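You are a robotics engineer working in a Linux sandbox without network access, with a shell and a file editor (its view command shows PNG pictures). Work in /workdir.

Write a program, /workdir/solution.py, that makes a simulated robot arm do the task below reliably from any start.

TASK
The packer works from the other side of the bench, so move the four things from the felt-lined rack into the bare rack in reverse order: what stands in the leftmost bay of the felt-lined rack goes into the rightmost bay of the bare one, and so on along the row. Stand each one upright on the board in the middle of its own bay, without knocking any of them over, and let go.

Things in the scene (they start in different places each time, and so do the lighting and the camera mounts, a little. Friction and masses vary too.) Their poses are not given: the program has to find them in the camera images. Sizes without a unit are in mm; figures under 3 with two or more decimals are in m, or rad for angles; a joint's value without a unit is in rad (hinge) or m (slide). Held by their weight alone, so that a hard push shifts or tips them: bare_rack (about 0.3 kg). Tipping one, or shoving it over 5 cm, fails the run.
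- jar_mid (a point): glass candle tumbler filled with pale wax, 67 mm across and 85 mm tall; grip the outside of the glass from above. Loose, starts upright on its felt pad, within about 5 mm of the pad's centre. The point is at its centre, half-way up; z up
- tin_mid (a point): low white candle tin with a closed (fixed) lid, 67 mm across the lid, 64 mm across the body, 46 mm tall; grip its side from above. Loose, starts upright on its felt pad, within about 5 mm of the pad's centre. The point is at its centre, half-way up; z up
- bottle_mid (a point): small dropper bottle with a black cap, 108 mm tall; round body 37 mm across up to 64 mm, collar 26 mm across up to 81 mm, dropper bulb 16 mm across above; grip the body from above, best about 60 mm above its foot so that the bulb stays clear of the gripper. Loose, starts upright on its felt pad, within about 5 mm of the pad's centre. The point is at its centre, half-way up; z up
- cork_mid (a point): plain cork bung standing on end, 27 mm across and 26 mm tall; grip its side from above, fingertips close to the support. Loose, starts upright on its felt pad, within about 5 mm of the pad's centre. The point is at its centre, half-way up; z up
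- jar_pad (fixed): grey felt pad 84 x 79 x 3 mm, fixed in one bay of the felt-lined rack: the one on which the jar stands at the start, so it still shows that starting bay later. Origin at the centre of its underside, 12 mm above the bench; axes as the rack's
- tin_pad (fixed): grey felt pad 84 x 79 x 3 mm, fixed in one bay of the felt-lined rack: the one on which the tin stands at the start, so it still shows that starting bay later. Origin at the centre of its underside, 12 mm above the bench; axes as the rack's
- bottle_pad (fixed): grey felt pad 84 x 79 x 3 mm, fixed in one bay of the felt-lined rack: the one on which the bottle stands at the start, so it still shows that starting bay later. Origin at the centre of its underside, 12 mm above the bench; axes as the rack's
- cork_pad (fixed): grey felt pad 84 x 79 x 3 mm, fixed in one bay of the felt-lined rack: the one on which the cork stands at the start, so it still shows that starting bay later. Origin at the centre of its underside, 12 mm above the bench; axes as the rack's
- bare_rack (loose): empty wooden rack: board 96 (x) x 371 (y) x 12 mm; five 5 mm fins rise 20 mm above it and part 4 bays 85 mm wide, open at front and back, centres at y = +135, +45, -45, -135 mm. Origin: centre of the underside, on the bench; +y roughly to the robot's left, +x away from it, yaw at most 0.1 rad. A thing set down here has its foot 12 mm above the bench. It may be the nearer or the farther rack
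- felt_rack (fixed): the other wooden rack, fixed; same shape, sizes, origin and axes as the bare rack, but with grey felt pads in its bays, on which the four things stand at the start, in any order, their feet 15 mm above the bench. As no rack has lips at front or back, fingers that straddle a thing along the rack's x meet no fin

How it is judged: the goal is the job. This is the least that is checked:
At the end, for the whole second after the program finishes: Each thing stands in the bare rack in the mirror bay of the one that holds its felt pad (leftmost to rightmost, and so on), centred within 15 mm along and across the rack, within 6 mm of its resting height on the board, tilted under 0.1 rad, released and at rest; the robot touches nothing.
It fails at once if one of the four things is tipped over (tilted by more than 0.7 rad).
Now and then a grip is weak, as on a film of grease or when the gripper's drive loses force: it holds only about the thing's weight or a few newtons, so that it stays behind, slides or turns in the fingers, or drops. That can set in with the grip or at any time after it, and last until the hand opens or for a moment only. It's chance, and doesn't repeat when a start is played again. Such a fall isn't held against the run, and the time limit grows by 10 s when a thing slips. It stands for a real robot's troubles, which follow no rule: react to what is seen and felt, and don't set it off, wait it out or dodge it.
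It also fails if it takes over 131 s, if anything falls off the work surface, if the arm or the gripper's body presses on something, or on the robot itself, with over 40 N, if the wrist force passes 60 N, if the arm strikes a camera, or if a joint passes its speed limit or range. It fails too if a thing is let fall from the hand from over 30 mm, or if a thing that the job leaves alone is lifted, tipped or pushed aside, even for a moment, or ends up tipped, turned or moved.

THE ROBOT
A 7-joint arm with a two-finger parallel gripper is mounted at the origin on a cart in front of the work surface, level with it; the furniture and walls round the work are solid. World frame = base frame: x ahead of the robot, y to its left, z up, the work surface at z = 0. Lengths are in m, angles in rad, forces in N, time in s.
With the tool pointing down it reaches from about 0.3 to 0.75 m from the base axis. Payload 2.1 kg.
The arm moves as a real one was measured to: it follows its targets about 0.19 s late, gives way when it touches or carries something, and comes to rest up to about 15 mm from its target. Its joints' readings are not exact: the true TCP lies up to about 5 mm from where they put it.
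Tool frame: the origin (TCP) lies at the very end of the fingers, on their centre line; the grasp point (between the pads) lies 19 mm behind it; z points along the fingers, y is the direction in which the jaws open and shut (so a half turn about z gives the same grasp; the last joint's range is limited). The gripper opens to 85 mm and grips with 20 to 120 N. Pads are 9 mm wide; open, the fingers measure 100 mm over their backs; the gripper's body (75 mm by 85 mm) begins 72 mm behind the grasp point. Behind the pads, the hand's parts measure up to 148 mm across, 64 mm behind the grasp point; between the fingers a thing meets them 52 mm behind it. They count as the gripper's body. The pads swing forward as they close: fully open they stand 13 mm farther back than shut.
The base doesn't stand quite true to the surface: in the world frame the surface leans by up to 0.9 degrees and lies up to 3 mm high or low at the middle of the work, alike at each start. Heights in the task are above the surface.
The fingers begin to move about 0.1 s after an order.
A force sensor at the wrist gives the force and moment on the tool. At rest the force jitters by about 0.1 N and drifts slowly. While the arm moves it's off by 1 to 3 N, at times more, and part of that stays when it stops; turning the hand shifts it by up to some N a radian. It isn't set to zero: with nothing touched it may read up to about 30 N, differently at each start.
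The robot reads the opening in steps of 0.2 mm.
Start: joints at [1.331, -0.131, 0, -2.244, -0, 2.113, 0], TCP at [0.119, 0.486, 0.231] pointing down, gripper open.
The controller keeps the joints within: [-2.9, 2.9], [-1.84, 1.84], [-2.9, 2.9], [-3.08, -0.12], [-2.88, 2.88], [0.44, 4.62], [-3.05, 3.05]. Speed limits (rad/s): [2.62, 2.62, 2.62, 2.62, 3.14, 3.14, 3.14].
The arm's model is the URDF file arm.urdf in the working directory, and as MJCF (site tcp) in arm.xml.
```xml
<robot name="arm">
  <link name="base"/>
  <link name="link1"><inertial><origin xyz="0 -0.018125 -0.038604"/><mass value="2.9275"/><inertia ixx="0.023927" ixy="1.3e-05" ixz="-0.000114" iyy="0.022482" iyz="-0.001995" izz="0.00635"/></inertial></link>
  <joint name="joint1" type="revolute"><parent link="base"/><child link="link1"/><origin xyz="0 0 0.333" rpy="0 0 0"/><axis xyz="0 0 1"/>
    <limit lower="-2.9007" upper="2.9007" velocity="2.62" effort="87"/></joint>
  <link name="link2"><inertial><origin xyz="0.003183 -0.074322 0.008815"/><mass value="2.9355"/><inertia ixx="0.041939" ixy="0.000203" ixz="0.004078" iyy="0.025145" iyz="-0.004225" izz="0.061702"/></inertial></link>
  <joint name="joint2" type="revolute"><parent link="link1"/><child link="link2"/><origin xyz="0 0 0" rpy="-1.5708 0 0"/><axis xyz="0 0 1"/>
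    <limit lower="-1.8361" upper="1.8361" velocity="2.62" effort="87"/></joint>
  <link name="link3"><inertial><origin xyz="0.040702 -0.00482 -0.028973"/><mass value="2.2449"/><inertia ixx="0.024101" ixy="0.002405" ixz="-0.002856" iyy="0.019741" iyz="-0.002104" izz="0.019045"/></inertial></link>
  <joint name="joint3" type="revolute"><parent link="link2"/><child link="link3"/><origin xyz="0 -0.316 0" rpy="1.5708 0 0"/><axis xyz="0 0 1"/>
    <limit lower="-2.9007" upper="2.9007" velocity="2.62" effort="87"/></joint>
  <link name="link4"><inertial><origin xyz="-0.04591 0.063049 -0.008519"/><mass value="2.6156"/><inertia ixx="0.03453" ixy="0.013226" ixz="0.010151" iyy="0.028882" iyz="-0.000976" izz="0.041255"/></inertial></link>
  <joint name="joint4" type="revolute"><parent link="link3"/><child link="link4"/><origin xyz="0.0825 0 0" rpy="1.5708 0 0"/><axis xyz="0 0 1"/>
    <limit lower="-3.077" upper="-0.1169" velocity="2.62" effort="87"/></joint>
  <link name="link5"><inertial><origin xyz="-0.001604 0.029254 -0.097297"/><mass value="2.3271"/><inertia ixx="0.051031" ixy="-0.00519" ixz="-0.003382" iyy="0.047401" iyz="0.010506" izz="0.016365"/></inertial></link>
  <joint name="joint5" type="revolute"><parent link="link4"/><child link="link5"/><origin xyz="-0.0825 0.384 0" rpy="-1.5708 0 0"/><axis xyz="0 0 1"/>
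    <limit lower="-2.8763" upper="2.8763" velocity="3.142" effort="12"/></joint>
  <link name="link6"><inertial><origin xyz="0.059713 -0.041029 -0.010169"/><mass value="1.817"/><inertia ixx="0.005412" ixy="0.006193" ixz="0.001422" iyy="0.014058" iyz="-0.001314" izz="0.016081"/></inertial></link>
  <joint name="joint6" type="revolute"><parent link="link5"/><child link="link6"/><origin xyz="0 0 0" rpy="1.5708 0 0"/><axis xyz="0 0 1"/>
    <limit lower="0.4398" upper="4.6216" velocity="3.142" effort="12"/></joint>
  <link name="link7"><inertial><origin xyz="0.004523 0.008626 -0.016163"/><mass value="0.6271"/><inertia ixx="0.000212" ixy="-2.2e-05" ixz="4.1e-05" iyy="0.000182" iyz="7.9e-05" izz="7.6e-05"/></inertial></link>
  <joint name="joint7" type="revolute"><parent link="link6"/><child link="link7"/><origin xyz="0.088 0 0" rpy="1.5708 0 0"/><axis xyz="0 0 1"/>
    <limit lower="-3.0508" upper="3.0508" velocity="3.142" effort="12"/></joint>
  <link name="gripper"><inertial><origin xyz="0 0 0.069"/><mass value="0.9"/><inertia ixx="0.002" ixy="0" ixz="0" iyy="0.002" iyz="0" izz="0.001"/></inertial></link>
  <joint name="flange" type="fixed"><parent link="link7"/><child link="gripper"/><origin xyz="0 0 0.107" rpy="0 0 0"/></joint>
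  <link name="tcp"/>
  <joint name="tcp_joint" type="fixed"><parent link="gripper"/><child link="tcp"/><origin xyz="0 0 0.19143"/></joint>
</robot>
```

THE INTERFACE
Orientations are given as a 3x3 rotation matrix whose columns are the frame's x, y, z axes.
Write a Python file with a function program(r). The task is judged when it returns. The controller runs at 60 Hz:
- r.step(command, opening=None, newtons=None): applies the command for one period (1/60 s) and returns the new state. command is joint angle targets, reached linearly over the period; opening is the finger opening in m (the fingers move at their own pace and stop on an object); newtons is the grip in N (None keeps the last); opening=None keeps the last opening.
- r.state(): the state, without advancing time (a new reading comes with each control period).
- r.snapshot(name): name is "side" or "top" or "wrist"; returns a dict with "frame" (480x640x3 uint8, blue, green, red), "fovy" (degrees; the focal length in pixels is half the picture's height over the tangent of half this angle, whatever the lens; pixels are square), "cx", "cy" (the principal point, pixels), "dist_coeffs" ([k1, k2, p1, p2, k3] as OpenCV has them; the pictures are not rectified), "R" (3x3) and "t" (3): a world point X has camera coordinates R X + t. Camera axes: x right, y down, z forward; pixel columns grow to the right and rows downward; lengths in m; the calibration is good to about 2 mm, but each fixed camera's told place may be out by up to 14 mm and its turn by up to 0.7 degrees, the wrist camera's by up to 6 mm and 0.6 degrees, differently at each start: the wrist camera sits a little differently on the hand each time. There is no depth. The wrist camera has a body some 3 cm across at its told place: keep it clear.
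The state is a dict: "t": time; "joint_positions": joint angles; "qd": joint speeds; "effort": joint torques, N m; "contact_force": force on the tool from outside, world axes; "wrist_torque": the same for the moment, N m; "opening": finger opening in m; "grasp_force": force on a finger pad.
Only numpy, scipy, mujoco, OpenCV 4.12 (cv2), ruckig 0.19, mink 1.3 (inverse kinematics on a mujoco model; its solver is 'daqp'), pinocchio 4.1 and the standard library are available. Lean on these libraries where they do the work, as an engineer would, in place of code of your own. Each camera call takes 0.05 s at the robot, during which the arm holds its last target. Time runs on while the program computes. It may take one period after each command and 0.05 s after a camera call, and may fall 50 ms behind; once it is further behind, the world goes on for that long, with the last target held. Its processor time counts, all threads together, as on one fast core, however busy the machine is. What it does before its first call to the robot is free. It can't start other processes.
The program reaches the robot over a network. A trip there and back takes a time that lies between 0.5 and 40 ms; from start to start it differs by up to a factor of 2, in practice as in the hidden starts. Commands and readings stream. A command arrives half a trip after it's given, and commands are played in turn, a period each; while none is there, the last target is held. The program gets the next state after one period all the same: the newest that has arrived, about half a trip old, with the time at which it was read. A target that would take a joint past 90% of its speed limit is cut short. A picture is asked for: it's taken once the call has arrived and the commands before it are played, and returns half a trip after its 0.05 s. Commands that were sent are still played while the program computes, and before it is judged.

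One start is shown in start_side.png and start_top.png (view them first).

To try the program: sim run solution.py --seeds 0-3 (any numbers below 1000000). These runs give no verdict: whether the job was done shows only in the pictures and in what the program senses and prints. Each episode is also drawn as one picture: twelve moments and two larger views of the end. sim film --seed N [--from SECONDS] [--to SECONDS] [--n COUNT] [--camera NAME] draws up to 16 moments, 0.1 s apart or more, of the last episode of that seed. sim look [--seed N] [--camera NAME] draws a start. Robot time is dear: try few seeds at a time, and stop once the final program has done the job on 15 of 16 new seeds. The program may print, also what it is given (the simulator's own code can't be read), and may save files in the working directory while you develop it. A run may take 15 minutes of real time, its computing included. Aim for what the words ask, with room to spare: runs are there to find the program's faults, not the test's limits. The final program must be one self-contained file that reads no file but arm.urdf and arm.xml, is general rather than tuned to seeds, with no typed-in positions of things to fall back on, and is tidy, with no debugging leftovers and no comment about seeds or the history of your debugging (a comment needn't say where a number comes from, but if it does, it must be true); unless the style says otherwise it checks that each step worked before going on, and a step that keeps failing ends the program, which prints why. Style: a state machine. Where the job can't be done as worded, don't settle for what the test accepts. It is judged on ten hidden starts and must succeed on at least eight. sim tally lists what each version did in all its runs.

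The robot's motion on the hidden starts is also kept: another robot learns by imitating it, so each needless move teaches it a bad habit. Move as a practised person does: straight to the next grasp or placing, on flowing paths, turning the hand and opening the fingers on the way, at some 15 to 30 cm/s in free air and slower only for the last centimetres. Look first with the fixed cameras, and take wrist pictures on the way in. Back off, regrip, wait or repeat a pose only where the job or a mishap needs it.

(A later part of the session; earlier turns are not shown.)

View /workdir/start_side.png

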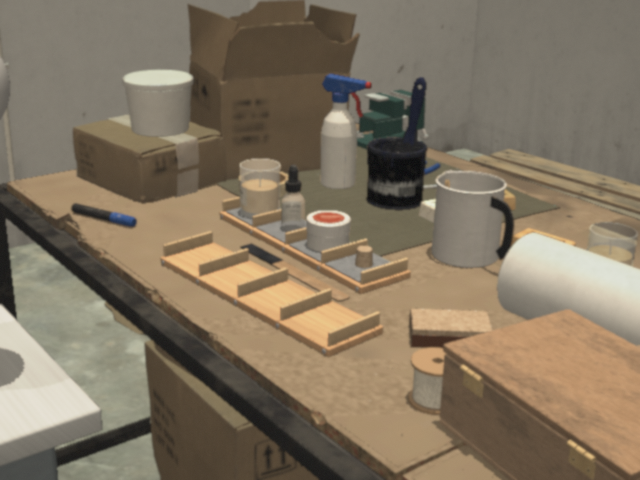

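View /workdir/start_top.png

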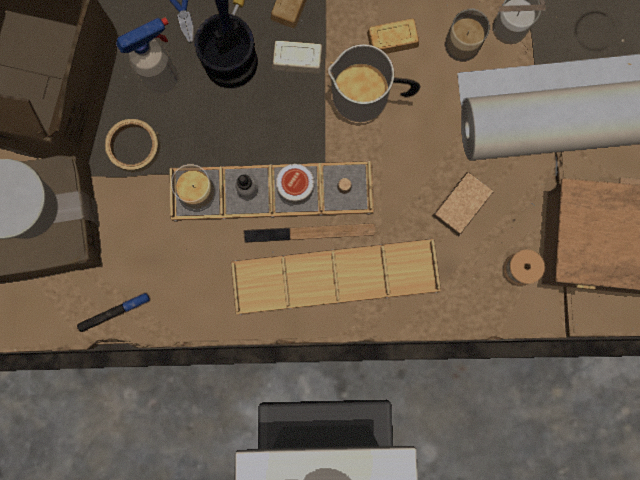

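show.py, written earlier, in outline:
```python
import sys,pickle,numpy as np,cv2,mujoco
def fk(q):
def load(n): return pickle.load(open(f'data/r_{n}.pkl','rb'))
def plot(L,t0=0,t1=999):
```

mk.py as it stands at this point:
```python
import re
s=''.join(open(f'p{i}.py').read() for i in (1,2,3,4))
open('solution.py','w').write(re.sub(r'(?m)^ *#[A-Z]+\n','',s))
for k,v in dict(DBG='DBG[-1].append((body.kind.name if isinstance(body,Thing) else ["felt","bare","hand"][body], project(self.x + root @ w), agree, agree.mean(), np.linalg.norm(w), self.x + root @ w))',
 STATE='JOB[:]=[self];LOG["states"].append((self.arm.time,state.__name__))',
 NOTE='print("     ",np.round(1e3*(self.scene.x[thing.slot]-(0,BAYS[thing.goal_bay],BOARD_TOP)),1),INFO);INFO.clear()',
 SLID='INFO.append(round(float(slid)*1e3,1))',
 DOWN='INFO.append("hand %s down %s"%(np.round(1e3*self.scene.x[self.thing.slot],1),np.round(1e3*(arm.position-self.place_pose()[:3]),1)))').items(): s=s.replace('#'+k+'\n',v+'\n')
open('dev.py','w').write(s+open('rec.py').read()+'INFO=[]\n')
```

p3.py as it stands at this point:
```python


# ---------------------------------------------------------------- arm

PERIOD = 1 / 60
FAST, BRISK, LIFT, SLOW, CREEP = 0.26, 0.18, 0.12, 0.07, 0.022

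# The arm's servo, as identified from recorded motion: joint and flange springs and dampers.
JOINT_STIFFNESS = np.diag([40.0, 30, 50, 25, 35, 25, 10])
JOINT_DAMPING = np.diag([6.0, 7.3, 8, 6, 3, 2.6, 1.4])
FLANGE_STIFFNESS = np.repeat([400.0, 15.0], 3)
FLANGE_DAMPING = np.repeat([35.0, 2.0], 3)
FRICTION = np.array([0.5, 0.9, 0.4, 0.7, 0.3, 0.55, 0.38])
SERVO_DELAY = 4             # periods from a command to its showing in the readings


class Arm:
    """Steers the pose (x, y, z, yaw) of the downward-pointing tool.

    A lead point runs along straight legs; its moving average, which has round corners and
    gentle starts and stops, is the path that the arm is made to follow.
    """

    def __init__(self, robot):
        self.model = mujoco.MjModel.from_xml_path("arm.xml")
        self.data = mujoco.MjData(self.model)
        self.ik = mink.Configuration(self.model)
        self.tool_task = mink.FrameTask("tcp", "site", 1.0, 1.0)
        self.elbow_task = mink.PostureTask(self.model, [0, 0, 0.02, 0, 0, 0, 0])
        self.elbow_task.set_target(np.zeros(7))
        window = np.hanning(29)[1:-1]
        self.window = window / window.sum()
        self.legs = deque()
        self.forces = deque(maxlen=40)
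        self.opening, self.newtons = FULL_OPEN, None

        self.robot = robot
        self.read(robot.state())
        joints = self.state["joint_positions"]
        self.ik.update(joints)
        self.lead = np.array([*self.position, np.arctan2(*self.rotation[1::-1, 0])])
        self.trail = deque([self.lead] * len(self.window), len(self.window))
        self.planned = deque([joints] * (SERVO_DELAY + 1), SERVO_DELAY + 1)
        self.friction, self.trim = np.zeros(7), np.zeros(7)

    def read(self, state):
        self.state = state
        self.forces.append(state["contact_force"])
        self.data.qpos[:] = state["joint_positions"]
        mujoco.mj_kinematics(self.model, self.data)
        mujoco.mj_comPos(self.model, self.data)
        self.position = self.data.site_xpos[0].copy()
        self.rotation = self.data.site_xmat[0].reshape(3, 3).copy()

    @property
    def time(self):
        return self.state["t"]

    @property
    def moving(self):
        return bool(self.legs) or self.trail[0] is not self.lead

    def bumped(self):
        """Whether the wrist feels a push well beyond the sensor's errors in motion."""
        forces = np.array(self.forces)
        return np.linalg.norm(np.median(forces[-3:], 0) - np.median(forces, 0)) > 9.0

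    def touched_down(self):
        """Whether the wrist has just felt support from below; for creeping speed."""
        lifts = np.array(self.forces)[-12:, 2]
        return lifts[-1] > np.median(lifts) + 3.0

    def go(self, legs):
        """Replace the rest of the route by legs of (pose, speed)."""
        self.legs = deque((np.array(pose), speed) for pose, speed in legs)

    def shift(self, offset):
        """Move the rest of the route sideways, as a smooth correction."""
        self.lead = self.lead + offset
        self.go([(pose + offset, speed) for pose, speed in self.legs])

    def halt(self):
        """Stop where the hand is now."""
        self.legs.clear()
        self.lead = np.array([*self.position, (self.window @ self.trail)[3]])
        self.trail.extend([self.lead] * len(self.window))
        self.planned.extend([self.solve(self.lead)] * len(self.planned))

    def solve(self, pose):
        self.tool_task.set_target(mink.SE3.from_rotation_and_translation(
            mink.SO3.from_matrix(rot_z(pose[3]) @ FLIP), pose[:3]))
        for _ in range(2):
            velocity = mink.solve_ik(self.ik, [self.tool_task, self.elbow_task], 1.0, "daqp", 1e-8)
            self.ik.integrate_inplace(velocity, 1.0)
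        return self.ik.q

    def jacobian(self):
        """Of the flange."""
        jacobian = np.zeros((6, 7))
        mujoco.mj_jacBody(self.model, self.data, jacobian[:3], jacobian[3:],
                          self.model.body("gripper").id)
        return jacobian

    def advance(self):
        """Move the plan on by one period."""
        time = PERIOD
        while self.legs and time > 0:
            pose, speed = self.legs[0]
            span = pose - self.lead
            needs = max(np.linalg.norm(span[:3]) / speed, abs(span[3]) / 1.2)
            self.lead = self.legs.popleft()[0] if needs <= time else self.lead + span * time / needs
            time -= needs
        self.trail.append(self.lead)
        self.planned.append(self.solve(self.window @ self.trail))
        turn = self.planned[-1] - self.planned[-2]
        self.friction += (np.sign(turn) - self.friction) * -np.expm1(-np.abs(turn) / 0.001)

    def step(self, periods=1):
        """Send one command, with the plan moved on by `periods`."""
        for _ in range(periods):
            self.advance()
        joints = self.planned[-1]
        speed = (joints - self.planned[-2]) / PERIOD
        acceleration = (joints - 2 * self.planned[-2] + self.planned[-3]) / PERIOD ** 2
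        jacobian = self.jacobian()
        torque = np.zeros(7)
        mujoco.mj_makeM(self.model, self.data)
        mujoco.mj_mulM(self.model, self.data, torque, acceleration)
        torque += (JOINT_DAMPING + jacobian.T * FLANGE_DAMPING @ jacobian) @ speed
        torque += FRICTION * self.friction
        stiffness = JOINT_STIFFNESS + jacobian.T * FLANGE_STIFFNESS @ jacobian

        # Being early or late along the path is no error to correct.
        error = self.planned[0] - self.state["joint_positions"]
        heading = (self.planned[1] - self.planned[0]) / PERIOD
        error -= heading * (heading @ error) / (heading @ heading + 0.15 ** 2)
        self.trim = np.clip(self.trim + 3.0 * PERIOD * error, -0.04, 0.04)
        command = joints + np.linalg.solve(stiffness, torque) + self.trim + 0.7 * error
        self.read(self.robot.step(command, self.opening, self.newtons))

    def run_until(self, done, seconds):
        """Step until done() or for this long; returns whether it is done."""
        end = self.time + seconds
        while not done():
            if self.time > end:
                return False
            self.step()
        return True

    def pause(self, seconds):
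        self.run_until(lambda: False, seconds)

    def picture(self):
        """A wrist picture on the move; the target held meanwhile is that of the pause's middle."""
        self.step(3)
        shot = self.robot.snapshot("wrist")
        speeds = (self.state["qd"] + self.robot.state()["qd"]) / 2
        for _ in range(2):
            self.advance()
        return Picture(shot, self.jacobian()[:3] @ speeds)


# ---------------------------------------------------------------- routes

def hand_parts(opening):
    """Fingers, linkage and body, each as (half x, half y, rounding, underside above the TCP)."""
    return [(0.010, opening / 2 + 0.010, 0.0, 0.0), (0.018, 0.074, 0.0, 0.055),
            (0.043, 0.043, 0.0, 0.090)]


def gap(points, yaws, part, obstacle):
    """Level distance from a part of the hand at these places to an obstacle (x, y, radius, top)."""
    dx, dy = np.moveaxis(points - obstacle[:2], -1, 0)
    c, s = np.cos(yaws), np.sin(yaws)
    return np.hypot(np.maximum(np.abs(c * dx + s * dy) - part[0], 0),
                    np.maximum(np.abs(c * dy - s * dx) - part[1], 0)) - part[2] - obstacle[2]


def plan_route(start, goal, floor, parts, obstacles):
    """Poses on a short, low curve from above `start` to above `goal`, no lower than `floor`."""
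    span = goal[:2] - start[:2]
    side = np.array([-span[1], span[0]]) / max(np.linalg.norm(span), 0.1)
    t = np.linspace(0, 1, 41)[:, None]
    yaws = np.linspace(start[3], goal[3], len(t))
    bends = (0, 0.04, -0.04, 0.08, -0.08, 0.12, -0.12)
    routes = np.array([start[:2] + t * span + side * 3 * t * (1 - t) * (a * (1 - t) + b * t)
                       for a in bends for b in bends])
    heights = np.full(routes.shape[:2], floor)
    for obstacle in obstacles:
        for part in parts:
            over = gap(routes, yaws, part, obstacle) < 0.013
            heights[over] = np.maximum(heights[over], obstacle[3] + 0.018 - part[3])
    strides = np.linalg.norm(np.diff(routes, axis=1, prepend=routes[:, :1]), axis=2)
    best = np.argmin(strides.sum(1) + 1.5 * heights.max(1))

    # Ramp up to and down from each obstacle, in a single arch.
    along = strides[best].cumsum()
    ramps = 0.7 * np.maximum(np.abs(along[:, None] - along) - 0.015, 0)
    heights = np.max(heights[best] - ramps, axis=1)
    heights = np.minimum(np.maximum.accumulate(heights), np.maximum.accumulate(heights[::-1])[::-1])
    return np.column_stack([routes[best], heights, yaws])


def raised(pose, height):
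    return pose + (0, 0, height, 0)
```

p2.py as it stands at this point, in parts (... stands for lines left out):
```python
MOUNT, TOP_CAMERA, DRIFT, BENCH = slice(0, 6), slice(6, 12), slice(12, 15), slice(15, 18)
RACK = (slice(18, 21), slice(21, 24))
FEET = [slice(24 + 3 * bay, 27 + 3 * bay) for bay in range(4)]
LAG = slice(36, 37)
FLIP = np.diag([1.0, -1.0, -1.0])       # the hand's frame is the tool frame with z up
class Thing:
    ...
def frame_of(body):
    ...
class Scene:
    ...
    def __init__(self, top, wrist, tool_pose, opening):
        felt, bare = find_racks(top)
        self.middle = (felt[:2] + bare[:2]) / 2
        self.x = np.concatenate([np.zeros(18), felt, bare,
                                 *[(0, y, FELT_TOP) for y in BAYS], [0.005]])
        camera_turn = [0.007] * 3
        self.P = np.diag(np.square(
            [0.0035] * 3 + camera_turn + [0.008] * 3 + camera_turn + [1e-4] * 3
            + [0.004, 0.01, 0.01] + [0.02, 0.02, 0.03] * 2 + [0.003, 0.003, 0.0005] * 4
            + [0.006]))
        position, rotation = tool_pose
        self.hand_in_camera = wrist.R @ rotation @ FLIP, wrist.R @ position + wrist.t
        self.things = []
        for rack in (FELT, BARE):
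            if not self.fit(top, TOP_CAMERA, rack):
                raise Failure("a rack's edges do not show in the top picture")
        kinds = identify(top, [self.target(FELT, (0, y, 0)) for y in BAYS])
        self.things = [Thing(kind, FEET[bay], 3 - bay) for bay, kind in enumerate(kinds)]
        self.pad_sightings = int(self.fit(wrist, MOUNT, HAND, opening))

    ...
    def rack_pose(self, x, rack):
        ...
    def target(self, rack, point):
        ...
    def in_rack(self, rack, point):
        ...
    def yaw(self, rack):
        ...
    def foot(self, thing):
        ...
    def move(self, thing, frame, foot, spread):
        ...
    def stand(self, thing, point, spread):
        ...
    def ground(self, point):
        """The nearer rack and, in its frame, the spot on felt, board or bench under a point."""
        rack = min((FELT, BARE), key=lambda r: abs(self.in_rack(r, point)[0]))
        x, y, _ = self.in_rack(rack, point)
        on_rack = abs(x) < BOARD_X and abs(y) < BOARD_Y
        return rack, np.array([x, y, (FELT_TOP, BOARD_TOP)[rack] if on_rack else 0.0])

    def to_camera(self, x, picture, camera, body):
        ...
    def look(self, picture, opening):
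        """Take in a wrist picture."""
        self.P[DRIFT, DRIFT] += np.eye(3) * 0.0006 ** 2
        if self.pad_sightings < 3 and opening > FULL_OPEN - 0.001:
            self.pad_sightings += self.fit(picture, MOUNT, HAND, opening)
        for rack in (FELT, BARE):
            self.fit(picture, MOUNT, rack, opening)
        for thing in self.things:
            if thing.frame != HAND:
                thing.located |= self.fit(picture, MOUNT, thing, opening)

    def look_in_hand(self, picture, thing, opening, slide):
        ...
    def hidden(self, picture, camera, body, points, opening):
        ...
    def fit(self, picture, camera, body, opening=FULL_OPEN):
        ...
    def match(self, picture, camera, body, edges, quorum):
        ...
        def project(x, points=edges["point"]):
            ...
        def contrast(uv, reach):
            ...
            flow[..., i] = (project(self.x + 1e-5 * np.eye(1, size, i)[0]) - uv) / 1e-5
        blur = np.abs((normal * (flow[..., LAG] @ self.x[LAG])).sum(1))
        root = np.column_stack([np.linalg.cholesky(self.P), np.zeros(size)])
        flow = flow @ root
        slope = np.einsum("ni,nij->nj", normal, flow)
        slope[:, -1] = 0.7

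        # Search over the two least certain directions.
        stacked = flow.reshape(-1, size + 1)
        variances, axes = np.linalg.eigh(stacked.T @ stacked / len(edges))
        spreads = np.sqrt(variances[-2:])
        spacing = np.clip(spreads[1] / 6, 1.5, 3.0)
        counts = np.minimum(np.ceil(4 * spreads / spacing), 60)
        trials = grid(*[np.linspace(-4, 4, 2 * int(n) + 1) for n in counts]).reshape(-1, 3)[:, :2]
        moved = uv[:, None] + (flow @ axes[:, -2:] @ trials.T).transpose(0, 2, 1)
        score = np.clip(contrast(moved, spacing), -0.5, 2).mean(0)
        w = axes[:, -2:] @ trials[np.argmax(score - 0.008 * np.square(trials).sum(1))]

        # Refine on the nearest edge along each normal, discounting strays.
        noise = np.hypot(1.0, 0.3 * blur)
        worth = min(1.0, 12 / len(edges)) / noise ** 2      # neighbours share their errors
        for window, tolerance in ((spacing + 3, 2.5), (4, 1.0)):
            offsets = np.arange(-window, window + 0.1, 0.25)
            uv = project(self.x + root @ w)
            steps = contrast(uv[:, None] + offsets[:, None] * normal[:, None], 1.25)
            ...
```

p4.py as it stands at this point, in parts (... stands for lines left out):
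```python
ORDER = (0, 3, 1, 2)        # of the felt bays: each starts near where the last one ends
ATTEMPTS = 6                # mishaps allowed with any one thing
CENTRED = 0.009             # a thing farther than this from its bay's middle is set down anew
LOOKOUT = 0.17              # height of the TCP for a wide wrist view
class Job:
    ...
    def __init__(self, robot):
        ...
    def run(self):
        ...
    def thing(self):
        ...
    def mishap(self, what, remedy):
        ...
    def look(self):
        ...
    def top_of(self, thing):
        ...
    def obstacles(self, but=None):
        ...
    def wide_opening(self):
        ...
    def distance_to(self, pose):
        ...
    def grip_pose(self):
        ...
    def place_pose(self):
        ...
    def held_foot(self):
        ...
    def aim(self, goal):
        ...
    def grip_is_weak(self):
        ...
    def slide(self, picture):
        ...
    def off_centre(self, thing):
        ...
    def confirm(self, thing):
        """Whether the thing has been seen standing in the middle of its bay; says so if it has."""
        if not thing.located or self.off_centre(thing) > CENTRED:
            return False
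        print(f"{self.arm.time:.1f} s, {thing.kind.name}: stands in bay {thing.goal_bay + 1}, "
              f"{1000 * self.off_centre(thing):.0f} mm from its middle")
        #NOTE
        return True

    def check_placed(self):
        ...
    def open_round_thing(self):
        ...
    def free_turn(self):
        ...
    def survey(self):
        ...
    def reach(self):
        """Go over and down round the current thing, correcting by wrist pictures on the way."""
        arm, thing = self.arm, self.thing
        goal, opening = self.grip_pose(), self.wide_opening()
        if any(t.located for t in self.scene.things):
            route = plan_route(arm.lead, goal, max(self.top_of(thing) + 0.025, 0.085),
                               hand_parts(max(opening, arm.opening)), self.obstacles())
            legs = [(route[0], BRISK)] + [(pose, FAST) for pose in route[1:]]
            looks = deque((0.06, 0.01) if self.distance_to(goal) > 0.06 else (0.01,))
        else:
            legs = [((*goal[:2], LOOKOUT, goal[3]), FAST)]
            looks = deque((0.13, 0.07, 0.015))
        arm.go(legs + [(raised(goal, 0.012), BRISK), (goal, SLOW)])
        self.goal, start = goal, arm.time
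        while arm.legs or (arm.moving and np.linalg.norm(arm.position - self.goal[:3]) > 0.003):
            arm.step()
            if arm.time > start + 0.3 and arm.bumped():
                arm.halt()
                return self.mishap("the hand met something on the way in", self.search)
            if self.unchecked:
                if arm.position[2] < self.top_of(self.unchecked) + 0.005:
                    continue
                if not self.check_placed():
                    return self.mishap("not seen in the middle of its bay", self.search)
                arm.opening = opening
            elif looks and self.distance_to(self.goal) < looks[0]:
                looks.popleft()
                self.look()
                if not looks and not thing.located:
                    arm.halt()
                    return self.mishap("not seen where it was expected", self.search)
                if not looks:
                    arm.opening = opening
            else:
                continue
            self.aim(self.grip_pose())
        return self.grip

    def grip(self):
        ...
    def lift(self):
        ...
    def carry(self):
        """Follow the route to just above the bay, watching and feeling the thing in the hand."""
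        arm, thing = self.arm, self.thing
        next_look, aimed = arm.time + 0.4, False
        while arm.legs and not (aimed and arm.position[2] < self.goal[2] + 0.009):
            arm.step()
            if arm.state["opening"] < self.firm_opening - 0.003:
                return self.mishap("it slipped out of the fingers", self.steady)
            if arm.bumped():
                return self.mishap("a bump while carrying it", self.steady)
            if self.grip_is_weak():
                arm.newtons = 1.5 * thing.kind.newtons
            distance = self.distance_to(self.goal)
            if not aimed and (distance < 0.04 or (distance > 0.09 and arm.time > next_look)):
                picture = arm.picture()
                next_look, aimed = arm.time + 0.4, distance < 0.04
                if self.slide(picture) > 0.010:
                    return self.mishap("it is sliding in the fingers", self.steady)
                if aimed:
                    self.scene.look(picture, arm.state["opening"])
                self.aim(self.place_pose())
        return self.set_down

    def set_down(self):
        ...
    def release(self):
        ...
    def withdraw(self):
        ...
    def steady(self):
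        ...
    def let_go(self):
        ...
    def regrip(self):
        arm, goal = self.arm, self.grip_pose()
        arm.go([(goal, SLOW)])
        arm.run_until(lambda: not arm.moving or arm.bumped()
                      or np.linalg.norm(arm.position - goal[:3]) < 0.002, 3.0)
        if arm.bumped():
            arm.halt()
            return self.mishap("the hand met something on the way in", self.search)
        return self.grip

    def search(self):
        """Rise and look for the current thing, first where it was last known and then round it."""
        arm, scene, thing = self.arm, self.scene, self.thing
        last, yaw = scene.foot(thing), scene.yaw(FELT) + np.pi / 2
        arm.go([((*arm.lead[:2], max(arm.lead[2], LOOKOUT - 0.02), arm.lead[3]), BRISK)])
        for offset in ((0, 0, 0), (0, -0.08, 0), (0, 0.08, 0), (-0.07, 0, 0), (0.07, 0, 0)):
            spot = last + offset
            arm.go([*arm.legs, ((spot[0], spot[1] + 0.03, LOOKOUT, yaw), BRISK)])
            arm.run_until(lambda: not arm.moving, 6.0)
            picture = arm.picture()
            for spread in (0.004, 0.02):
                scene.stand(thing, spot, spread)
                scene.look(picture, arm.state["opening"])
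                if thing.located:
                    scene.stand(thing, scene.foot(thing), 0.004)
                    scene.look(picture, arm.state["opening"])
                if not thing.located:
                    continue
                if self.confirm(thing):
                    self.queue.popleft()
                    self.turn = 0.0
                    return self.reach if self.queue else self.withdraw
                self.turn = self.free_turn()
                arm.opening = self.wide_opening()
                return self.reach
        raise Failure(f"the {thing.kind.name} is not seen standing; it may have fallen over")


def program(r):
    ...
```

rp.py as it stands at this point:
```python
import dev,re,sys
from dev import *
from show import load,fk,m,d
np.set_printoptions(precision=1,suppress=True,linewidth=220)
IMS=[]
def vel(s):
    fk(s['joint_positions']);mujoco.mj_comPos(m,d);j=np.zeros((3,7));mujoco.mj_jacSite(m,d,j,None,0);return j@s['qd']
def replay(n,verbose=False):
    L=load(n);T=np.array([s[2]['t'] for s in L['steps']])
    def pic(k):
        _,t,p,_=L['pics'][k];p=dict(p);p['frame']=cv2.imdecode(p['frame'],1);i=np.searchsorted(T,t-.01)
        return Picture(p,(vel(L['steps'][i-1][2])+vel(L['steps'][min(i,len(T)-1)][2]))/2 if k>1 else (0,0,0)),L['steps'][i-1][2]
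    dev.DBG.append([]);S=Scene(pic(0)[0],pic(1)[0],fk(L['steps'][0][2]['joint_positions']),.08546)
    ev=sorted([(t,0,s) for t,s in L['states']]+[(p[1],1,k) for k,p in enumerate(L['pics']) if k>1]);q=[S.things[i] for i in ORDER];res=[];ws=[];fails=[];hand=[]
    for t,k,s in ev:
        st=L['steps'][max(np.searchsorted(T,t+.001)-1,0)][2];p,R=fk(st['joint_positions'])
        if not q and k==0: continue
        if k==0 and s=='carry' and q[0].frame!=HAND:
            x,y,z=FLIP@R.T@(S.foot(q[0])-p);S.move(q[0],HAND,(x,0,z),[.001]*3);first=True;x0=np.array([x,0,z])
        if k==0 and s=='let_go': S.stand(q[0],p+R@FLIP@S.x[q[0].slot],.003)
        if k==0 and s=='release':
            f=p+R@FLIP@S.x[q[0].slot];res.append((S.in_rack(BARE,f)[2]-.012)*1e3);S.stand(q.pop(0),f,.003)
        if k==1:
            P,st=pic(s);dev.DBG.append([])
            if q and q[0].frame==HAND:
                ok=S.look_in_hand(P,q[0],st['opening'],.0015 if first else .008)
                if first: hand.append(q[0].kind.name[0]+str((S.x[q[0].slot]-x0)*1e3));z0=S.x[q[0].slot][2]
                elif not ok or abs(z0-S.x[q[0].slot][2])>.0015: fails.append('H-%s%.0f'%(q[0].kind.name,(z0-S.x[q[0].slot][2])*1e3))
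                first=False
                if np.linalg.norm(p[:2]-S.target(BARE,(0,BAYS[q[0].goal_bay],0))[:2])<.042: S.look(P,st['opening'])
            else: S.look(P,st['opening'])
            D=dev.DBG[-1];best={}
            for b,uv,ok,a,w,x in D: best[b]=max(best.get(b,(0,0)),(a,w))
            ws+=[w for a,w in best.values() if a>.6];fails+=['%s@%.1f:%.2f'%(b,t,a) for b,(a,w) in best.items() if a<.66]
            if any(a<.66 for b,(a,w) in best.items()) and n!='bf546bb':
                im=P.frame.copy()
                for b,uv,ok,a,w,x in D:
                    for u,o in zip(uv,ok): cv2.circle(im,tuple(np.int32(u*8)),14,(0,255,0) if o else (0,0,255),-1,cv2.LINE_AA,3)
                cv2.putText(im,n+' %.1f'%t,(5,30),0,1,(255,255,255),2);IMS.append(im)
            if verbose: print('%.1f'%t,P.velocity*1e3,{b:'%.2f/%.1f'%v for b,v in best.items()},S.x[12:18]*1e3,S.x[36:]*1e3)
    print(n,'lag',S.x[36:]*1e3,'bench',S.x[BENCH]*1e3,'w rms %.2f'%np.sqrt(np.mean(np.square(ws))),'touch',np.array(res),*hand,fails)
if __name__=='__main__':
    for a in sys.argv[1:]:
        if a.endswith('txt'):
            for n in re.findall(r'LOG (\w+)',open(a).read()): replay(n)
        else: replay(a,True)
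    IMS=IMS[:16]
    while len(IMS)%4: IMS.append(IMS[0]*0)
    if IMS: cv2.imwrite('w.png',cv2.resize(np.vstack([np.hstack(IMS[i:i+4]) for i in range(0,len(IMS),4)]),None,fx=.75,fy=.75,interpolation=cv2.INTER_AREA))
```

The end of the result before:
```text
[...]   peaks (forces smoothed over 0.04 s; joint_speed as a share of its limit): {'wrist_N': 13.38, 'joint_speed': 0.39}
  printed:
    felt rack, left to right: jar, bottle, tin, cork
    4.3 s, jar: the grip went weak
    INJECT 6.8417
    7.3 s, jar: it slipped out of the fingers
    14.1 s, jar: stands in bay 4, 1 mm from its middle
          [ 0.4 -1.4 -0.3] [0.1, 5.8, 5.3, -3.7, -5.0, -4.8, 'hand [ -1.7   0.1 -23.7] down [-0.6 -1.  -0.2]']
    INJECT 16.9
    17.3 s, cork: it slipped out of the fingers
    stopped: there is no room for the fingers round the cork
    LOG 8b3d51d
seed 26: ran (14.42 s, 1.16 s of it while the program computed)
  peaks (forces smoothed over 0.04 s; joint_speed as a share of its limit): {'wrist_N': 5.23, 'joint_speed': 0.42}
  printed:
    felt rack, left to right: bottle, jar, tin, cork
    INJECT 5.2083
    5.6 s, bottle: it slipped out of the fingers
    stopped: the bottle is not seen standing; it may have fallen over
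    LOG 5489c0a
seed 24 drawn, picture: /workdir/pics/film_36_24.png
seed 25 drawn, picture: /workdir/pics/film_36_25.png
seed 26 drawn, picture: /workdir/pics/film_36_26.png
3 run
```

```bash
cd /workdir; python - <<'E'
from show import *
ims=[]
for n,a,b in (('5d90fac',5,8.5),('5489c0a',5,8.5),('8b3d51d',7,11.5),('8b3d51d',17,30),('f656330',4,9),('f656330',12.9,15)):
    L=load(n);print([(round(t,1),s) for t,s in L['states'] if a<t<b]);pics(L,a,b,.42,7);ims.append(cv2.imread('w.png'))
cv2.imwrite('w.png',np.vstack(ims))
E
```

View /workdir/w.png

```text
[(5.7, 'steady'), (5.9, 'let_go'), (6.4, 'search')]
5.3 bottle 0.92/0.0 [ 0.3  0.6  0.3  1.7 12.2  6.1]
6.5 bottle 0.62/5.8 [ 0.3  0.5  0.2  1.5 12.1  7.2]
7.5 felt 1.00/2.1 bare 1.00/0.9 bottle 0.33/2.5 felt 1.00/0.4 bare 1.00/0.1 bottle 0.33/1.0 [ 1.   2.2  0.2  1.6 13.8  4.3]
[(5.6, 'steady'), (5.9, 'let_go'), (6.4, 'search')]
5.3 bottle 1.00/0.1 [0.6 0.1 0.7 1.8 5.3 2.5]
6.5 bottle 0.38/2.4 [0.7 0.1 0.7 1.8 5.2 2.2]
7.5 felt 0.97/2.4 bare 0.66/0.6 bottle 0.25/4.0 felt 0.97/0.6 bare 0.66/0.5 bottle 0.25/2.1 [0.6 1.8 0.5 2.5 5.4 1.4]
[(7.3, 'steady'), (7.5, 'let_go'), (8.3, 'search'), (9.4, 'reach'), (10.8, 'grip'), (11.2, 'lift')]
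7.6 jar 0.08/1.9 [0.7 0.8 0.1 2.5 8.2 3.3]
8.4 jar 0.12/0.3 [0.7 0.8 0.1 2.6 8.2 3.1]
9.5 felt 0.98/1.7 bare 0.00/0.0 jar 0.17/1.0 tin 1.00/0.8 cork 1.00/0.6 felt 0.98/0.5 bare 0.00/0.0 jar 0.88/3.0 tin 1.00/0.6 cork 1.00/0.6 felt 0.98/0.3 bare 0.00/0.0 jar 0.89/0.4 tin 1.00/0.6 cork 1.00/0.6 [1.2 1.9 0.2 2.4 8.8 2.3]
10.4 felt 1.00/1.2 bare 0.00/0.0 jar 0.61/0.7 [ 1.2  1.4 -0.2  2.2  9.3  3.3]
11.3 jar 0.85/1.9 [ 1.1  1.5 -0.   2.1  8.6  3.1]
[(17.3, 'steady'), (17.6, 'let_go'), (18.0, 'search')]
17.3 cork 0.00/0.0 cork 0.00/0.0 cork 0.15/0.1 bare 0.00/0.1 [2.6 2.1 0.  2.1 9.8 3.7]
18.1 cork 0.00/0.0 cork 0.08/0.6 cork 0.15/0.7 [2.5 2.  0.1 2.1 9.8 3.7]
19.4 felt 1.00/2.6 bare 0.00/0.0 cork 0.00/0.0 cork 0.17/0.6 cork 0.19/2.1 felt 1.00/0.4 bare 0.00/0.0 cork 0.31/3.0 cork 0.39/3.4 cork 0.89/3.0 felt 1.00/0.2 bare 0.00/0.0 cork 0.22/1.4 cork 0.14/2.3 cork 0.89/1.8 [ 0.3  0.5 -0.9  2.1  8.7  4.6]
[(4.2, 'lift'), (4.6, 'steady'), (5.6, 'let_go'), (5.9, 'regrip'), (6.5, 'grip'), (6.8, 'lift'), (7.2, 'carry')]
4.3 jar 0.96/1.2 [ 0.1  0.1  0.   2.2 11.9  2.6]
4.7 jar 1.00/1.1 [ 0.1  0.1  0.   2.3 11.9  2.5]
4.9 jar 1.00/2.0 [ 0.1  0.1  0.   2.3 12.   2.5]
6.0 jar 0.96/2.5 [ 0.1  0.1  0.   2.3 11.8  2.5]
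6.9 jar 1.00/0.7 [ 0.1  0.1  0.   2.2 11.7  2.5]
7.3 jar 1.00/0.3 [ 0.1  0.1 -0.   2.2 11.7  2.5]
7.7 jar 1.00/0.0 [ 0.1  0.1 -0.   2.2 11.7  2.5]
8.1 jar 0.96/0.0 [ 0.1  0.1 -0.   2.2 11.6  2.4]
8.6 jar 1.00/0.1 [ 0.1  0.1 -0.   2.2 11.6  2.4]
9.0 jar 1.00/0.1 [ 0.1  0.1 -0.   2.2 11.6  2.4]
[(13.0, 'steady'), (13.2, 'let_go'), (13.6, 'regrip'), (13.6, 'grip'), (14.0, 'lift'), (14.1, 'carry')]
13.1 tin 1.00/1.5 [ 0.7  1.3  0.1  2.  11.1  3.3]
13.3 tin 1.00/2.7 [ 0.6  1.3  0.1  2.1 11.   3.4]
13.6 tin 1.00/0.5 [ 0.6  1.3  0.1  2.  10.9  3.4]
14.0 tin 1.00/0.4 [ 0.6  1.3  0.1  2.  10.9  3.4]
14.1 tin 1.00/0.2 [ 0.6  1.3  0.1  2.  10.9  3.4]
14.6 tin 1.00/0.1 [ 0.6  1.3  0.   2.  10.9  3.4]
15.0 tin 1.00/0.0 [ 0.6  1.3  0.   2.  10.9  3.4]
```

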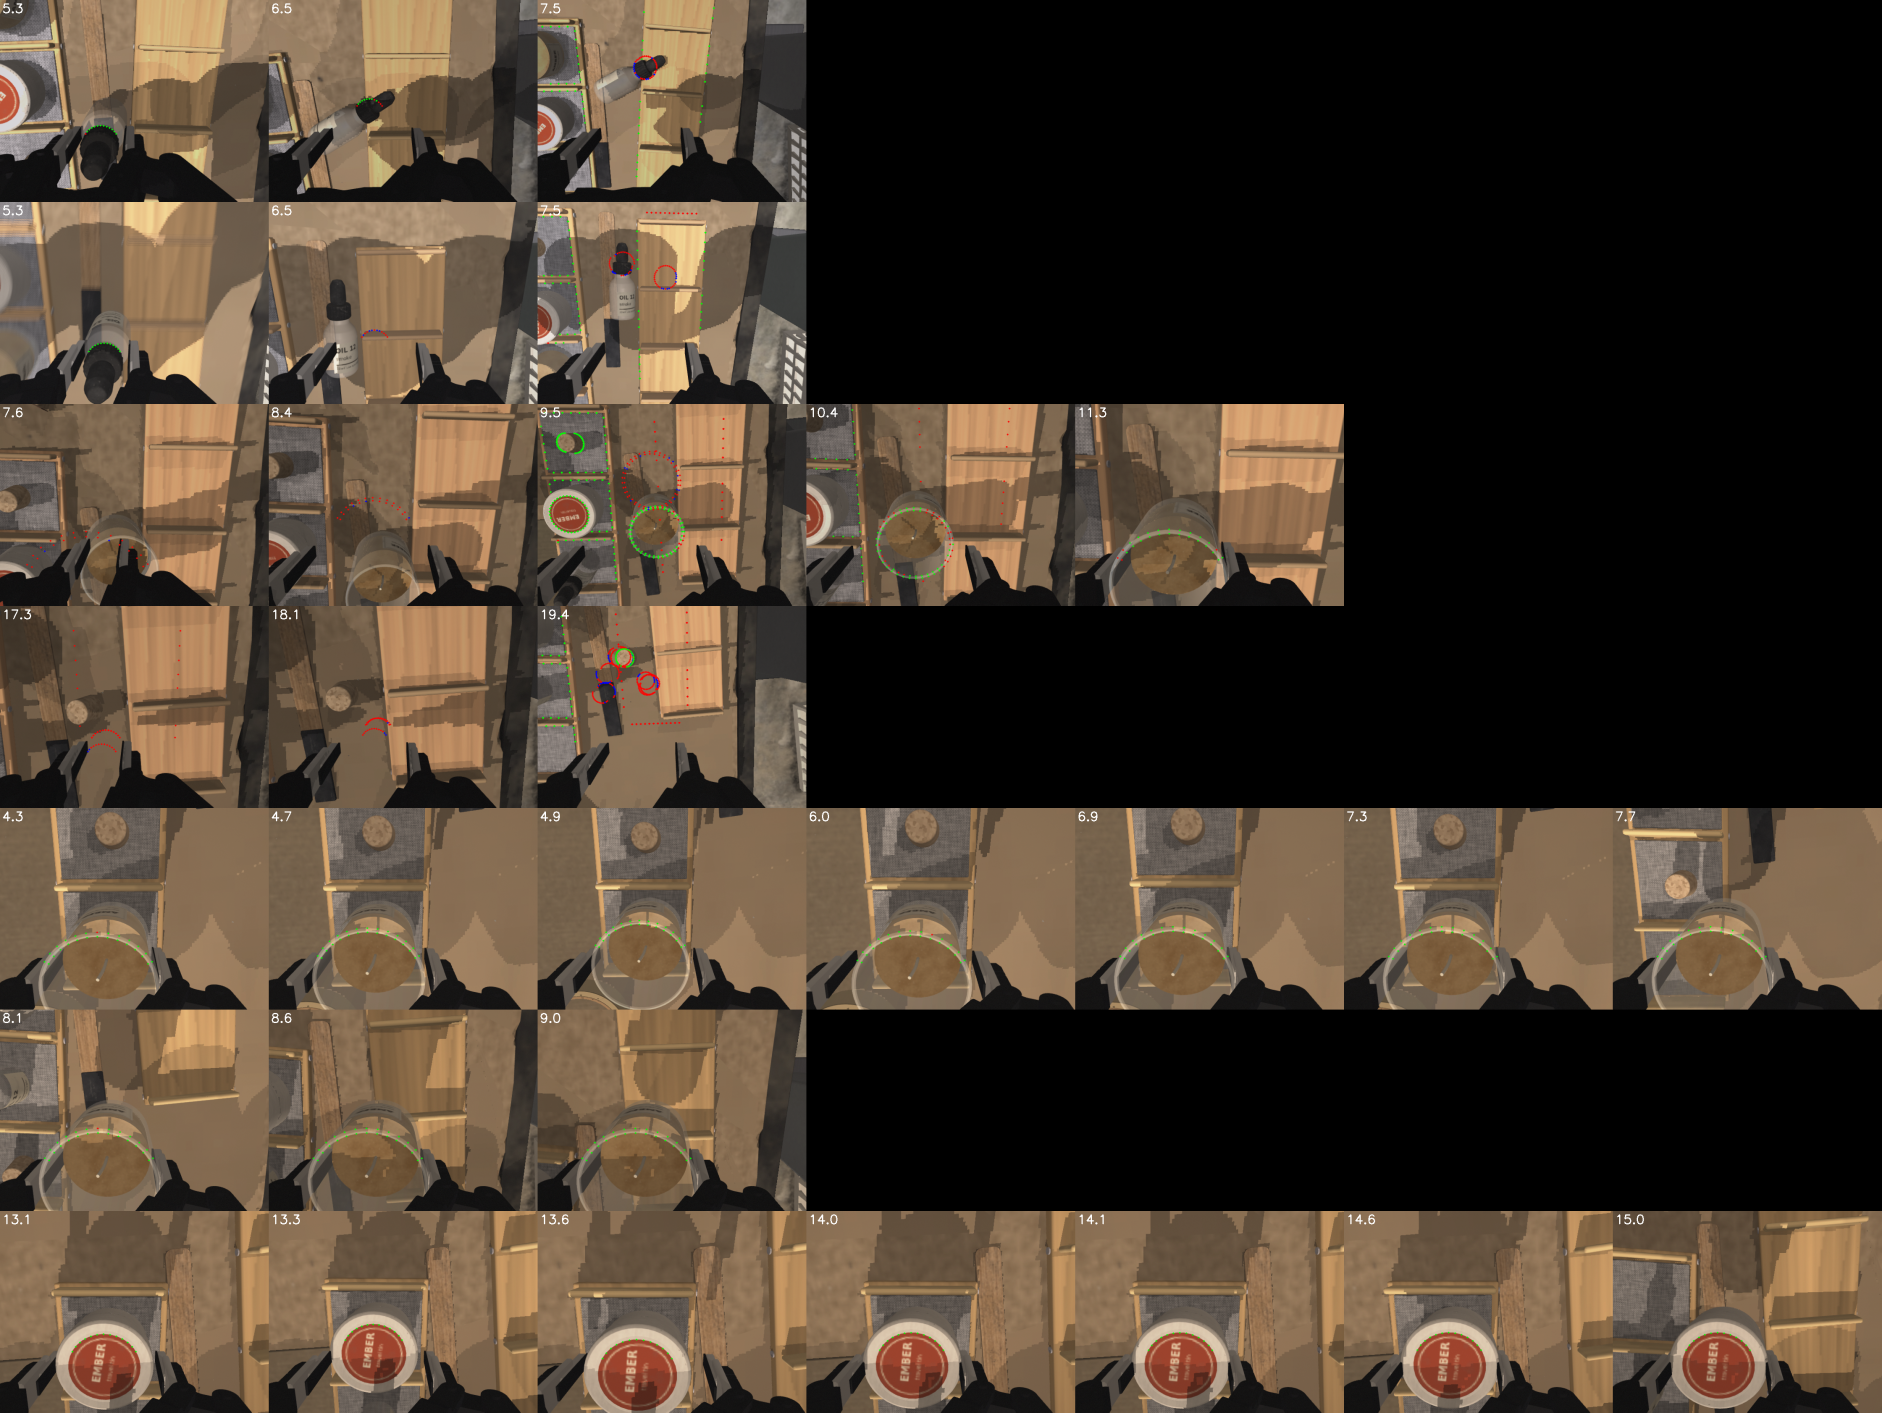

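```bash
cd /workdir; python - <<'E'
from show import *
L=load('f656330')
for s in L['steps']:
    if 12.9<s[2]['t']<14.3 and int(s[2]['t']*60)%3==0: print('%.2f'%s[2]['t'],s[3][:3]*1e3,fk(s[2]['joint_positions'])[0]*1e3,s[2]['contact_force'],'%.1f'%(s[2]['opening']*1e3))
for p in L['pics']:
    if 12.5<p[1]<14.2: print(p[1],[d[5][33:36]*1e3 for d in p[3]])
print([x for x in L['states'] if 12<x[0]<15])
E
```

```text
12.95 [604.9 -28.3  40.9] [605.2 -28.3  31. ] [-9.2  5.3 -1.5] 64.2
13.00 [604.6 -28.2  46.5] [604.8 -28.3  34.6] [-9.6  6.1 -1.5] 64.2
13.11 [604.7 -28.3  36.2] [604.  -28.   46.5] [-7.8  5.9 -2.5] 64.2
13.16 [604.7 -28.3  36.2] [601.9 -27.1  52.1] [-9.3  5.4 -0.7] 64.2
13.21 [604.7 -28.3  36.2] [600.3 -26.3  55.6] [-10.9   6.3   2.5] 64.2
13.35 [604.7 -28.3  36.2] [597.9 -25.9  45. ] [-8.8  5.8  2. ] 70.2
13.40 [604.7 -28.3  36.2] [597.  -25.9  37.9] [-9.6  5.9 -1.1] 70.2
13.45 [604.7 -28.3  36.2] [595.8 -25.8  31.2] [-9.9  6.6 -2.3] 74.9
13.50 [604.7 -28.3  36.2] [595.  -25.8  26.3] [-10.    5.3  -1.7] 82.3
13.55 [604.7 -28.3  36.2] [595.2 -25.9  24.1] [-9.1  5.6 -2.4] 84.9
13.66 [604.7 -28.3  36.2] [600.4 -26.5  27.4] [-9.4  5.3 -2.7] 84.9
13.71 [604.6 -28.2  36. ] [604.  -26.9  30.4] [-9.5  5.4 -3. ] 84.9
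13.76 [604.3 -28.2  35.6] [606.8 -27.1  33.1] [-10.    6.   -0.7] 82.5
13.81 [603.5 -28.   34.8] [607.9 -27.2  34.7] [-8.9  6.1 -0.5] 75.4
13.86 [602.4 -27.7  33.4] [608.1 -27.3  35.2] [-9.2  5.7 -0.2] 67.8
13.91 [601.  -27.3  31.6] [608.6 -27.3  36.9] [-8.8  5.2  0.1] 63.8
13.96 [599.6 -27.   29.8] [607.7 -27.3  37. ] [-8.8  6.  -0.3] 63.8
14.06 [597.2 -26.4  27.8] [606.5 -27.2  36. ] [-8.7  6.9  8. ] 63.8
14.16 [597.  -26.3  29.9] [606.4 -27.2  36.2] [-7.7  6.9  4.3] 63.8
14.21 [597.  -26.3  33.1] [606.1 -27.2  36.2] [-7.5  5.9  4.8] 63.8
14.26 [597.  -26.3  37.5] [604.9 -27.1  36.3] [-8.2  5.5  1.4] 63.8
12.7 [array([  0.9,   0.1, -10.9])]
13.075 [array([  0.6,  -1. , -19.1])]
13.3 [array([ -0.5,  -2.8, -37.8])]
13.6083 [array([-0.2, -2. , -6.6])]
14.0417 [array([ -0.4,  -0.2, -19.1])]
14.125 [array([ -0.5,  -0.2, -18.7])]
[(12.2917, 'grip'), (12.625, 'lift'), (13.0167, 'steady'), (13.2417, 'let_go'), (13.55, 'regrip'), (13.625, 'grip'), (13.9583, 'lift'), (14.0583, 'carry')]
```

```bash
cd /workdir; python - <<'E'
def sub(f,*pairs):
    s=open(f).read()
    for a,b in pairs:
        assert a in s,a
        s=s.replace(a,b)
    open(f,'w').write(s)
s=open('p3.py').read();a=s.index("    def halt(self)");b=s.index("    def solve(")
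open('p3.py','w').write(s[:a]+'''    def brake(self):
        """Drop the route and stop quickly in free air."""
        self.legs.clear()
        self.lead = self.path[1] + (self.path[1] - self.path[0]) / -np.expm1(-PERIOD / BRAKE_TIME)
        self.trail.extend([self.lead] * len(self.window))
        self.run_out = self.path[1] - self.lead

    def halt(self):
        """Drop the route and stay where the hand is now, as on meeting something."""
        self.legs.clear()
        self.lead = np.array([*self.position, self.path[1][3]])
        self.trail.extend([self.lead] * len(self.window))
        self.run_out = np.zeros(4)
        self.planned.extend([self.solve(self.lead)] * len(self.planned))

'''+s[b:])
sub('p3.py',("        self.planned.append(self.solve(self.window @ self.trail))\n","        self.run_out = self.run_out * np.exp(-PERIOD / BRAKE_TIME)\n        self.path.append(self.window @ self.trail + self.run_out)\n        self.planned.append(self.solve(self.path[1]))\n"),
("        self.friction, self.trim =","        self.path = deque([self.lead] * 2, 2)\n        self.run_out = np.zeros(4)\n        self.friction, self.trim ="),
("CREEP = 0.26, 0.18, 0.12, 0.07, 0.022\n","CREEP = 0.26, 0.18, 0.12, 0.07, 0.022\nBRAKE_TIME = 0.06\n"),
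("3.0 * PERIOD * error, -0.04","3.0 * PERIOD * np.clip(error, -0.008, 0.008), -0.04"))
sub('p2.py',
("        for rack in (FELT, BARE):\n            self.fit(picture, MOUNT, rack, opening)\n","        self.fit(picture, MOUNT, FELT, opening)\n        self.bare_rack_seen = self.fit(picture, MOUNT, BARE, opening)\n"),
("        self.things = []\n","        self.things = []\n        self.bare_rack_seen = False     # in the latest wrist picture\n"),
('''        """The nearer rack and, in its frame, the spot on felt, board or bench under a point."""
        rack = min((FELT, BARE), key=lambda r: abs(self.in_rack(r, point)[0]))
        x, y, _ = self.in_rack(rack, point)
        on_rack = abs(x) < BOARD_X and abs(y) < BOARD_Y
        return rack, np.array([x, y, (FELT_TOP, BOARD_TOP)[rack] if on_rack else 0.0])
''','''        """The frame and spot under a point. The fixed rack's frame serves for the bench too."""
        for rack, height in ((BARE, BOARD_TOP), (FELT, FELT_TOP)):
            x, y, _ = self.in_rack(rack, point)
            if abs(x) < BOARD_X and abs(y) < BOARD_Y:
                return rack, np.array([x, y, height])
        return FELT, np.array([x, y, 0.0])

    def doubt_bare_rack(self):
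        """Allow for the loose rack having been shoved."""
        self.P[RACK[BARE], RACK[BARE]] += np.diag(np.square([0.011, 0.011, 0.05]))
'''))
s=open('p2.py').read();a=s.index("        # Search over the two least");b=s.index("        # Refine on the nearest")
open('p2.py','w').write(s[:a]+'''        # Search over the two least certain directions, and if need be over the next two.
        variances, axes = np.linalg.eigh(slope[:, :-1].T @ slope[:, :-1] / len(edges))
        w, axes = np.zeros(size + 1), np.vstack([axes, np.zeros(size)])
        for pair in ([-2, -1], [-4, -3]) if variances[-3] > 1.5 ** 2 else ([-2, -1],):
            spreads = np.abs(slope @ axes[:, pair]).max(0) + 1e-6
            spacing = np.clip(spreads.max() / 6, 1.5, 3.0)
            counts = np.minimum(np.ceil(4 * spreads / spacing), 60).astype(int)
            trials = grid(*[np.linspace(-4, 4, 2 * n + 1) for n in counts]).reshape(-1, 3)[:, :2]
            shifts = (flow @ axes[:, pair] @ trials.T).transpose(0, 2, 1)
            steps = contrast(project(self.x + root @ w)[:, None] + shifts, spacing)
            score = np.clip(steps, -0.5, 2).mean(0) - 0.008 * np.square(trials).sum(1)
            w += axes[:, pair] @ trials[score.argmax()]

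'''+s[b:])
sub('p4.py',
("        if not thing.located or self.off_centre(thing) > CENTRED:","        if not (thing.located and self.scene.bare_rack_seen) or self.off_centre(thing) > CENTRED:"),
('''                    arm.halt()
                    return self.mishap("not seen where''','''                    arm.brake()
                    return self.mishap("not seen where'''),
('''        arm.halt()
        arm.pause(0.2)
''','''        if arm.bumped():
            arm.halt()
        else:
            arm.brake()
        arm.pause(0.25)
        if abs(scene.in_rack(BARE, arm.position)[0]) < 2 * BOARD_X:
            scene.doubt_bare_rack()
'''),
('''        arm.run_until(lambda: not arm.moving or arm.bumped()
                      or np.linalg.norm(arm.position - goal[:3]) < 0.002, 3.0)
''','''        if np.linalg.norm(arm.position - goal[:3]) > 0.002:
            arm.run_until(lambda: not arm.moving or arm.bumped(), 3.0)
'''),
('''            picture = arm.picture()
            for spread''','''            scene.doubt_bare_rack()
            scene.fit(Picture(arm.robot.snapshot("top")), TOP_CAMERA, BARE)
            picture = arm.picture()
            for spread'''),
("        in_a_bay = abs(spot[0]) < BOARD_X - thing.kind.radius / 2 \\\n","        in_a_bay = spot[2] > 0 and abs(spot[0]) < BOARD_X - thing.kind.radius / 2 \\\n"))
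s=open('rp.py').read().replace("s=='carry'","s in('carry','lift')").replace("if k>1])","if k>1 and p[0]=='wrist'])");open('rp.py','w').write(s)
E
python mk.py; export OPENBLAS_NUM_THREADS=1; python rp.py o1.txt o2.txt | sed 's/ [tjcb]\[[^]]*\]//g'
cat > t8.py <<'E'
from rp import *
import copy,time
# shoved rack, real pictures
L=load('8b3d51d');P=lambda k:Picture(dict(L['pics'][k][2],frame=cv2.imdecode(L['pics'][k][2]['frame'],1)))
dev.DBG.append([]);S=Scene(P(0),P(1),fk(L['steps'][0][2]['joint_positions']),.08546)
for k in (2,3,4):S.look(P(k),.085)
print(S.x[RACK[BARE]]*1e3)
for k,p in enumerate(L['pics']):
    if 9<p[1]<10 or p[1]>19:
        T=copy.deepcopy(S);T.doubt_bare_rack();t=time.process_time();print(p[1],T.fit(P(k),MOUNT,BARE),T.x[RACK[BARE]]*1e3,np.sqrt(np.diag(T.P))[RACK[BARE]]*1e3,dev.DBG[-1][-1][3],time.process_time()-t)
# random displacement of the estimate, top picture
rng=np.random.default_rng(0);ok=0
for i in range(30):
    T=copy.deepcopy(S);e=rng.uniform(-1,1,3)*[.03,.03,.1];T.x[RACK[BARE]]+=e;T.doubt_bare_rack();f=T.fit(P(0),TOP_CAMERA,BARE);r=(T.x-S.x)[RACK[BARE]]*1e3
    if not f or abs(r[:2]).max()>2: print(f,e*1e3,r)
E
python t8.py
```

```text
bf546bb lag [1.2] bench [ 2.  13.2  6.7] w rms 1.01 touch [-0.4 -8.7 -0.1  0.3] ['bottle@11.8:0.31', 'bottle@14.0:0.22']
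9d3849d lag [3.8] bench [ 1.5 15.8  0.7] w rms 1.15 touch [-0.4  0.6 -1.9  1.4] []
9319008 lag [0.6] bench [ 1.6 13.6  4.2] w rms 1.02 touch [ 0.5 -0.   0.7  0.4] []
9507c22 lag [0.6] bench [ 1.8 13.   5.1] w rms 0.96 touch [-0.4  1.   0.   0.9] ['jar@3.1:0.60']
ea3ffa1 lag [0.4] bench [ 1.9 14.9  5. ] w rms 1.12 touch [-1.2 -0.2  0.7 -0.3] []
7b3ae4 lag [1.] bench [ 2.1 13.7  4.3] w rms 1.05 touch [ 0.2  2.  -0.9  0.7] []
bf8f7f lag [0.6] bench [ 1.9 14.2  6. ] w rms 0.90 touch [-0.8  1.4  0.3 -0.2] []
2ecd529 lag [4.3] bench [2.1 9.4 6.4] w rms 1.05 touch [-0.3  0.5 -0.1 -0.3] []
c3d1961 lag [0.7] bench [ 1.5 15.   3.8] w rms 0.82 touch [-0.3  1.3  0.4  0.5] []
c5392cd lag [10.5] bench [0.7 6.1 3.9] w rms 1.11 touch [-0.8 -0.6 -2.1 -1.2] ['jar@13.9:0.62']
afcaf24 lag [1.7] bench [ 2.1 15.3  6.4] w rms 0.89 touch [ 0.5  2.3  0.8 -0.5] []
c2b3c09 lag [1.] bench [ 2.5 15.7  5.1] w rms 0.92 touch [-0.   0.6  3.2 -0.2] ['H-cork-0', 'cork@11.5:0.38', 'H-cork-0', 'cork@11.8:0.38']
[458.8 -68.9 -51. ]
9.4583 True [430.1 -67.3 -70. ] [ 1.1 11.1  4.6] 0.9615384615384616 0.025476580999999943
19.3833 True [415.3 -82.7   9.5] [1.3 1.3 6.3] 1.0 0.03275693600000018
```

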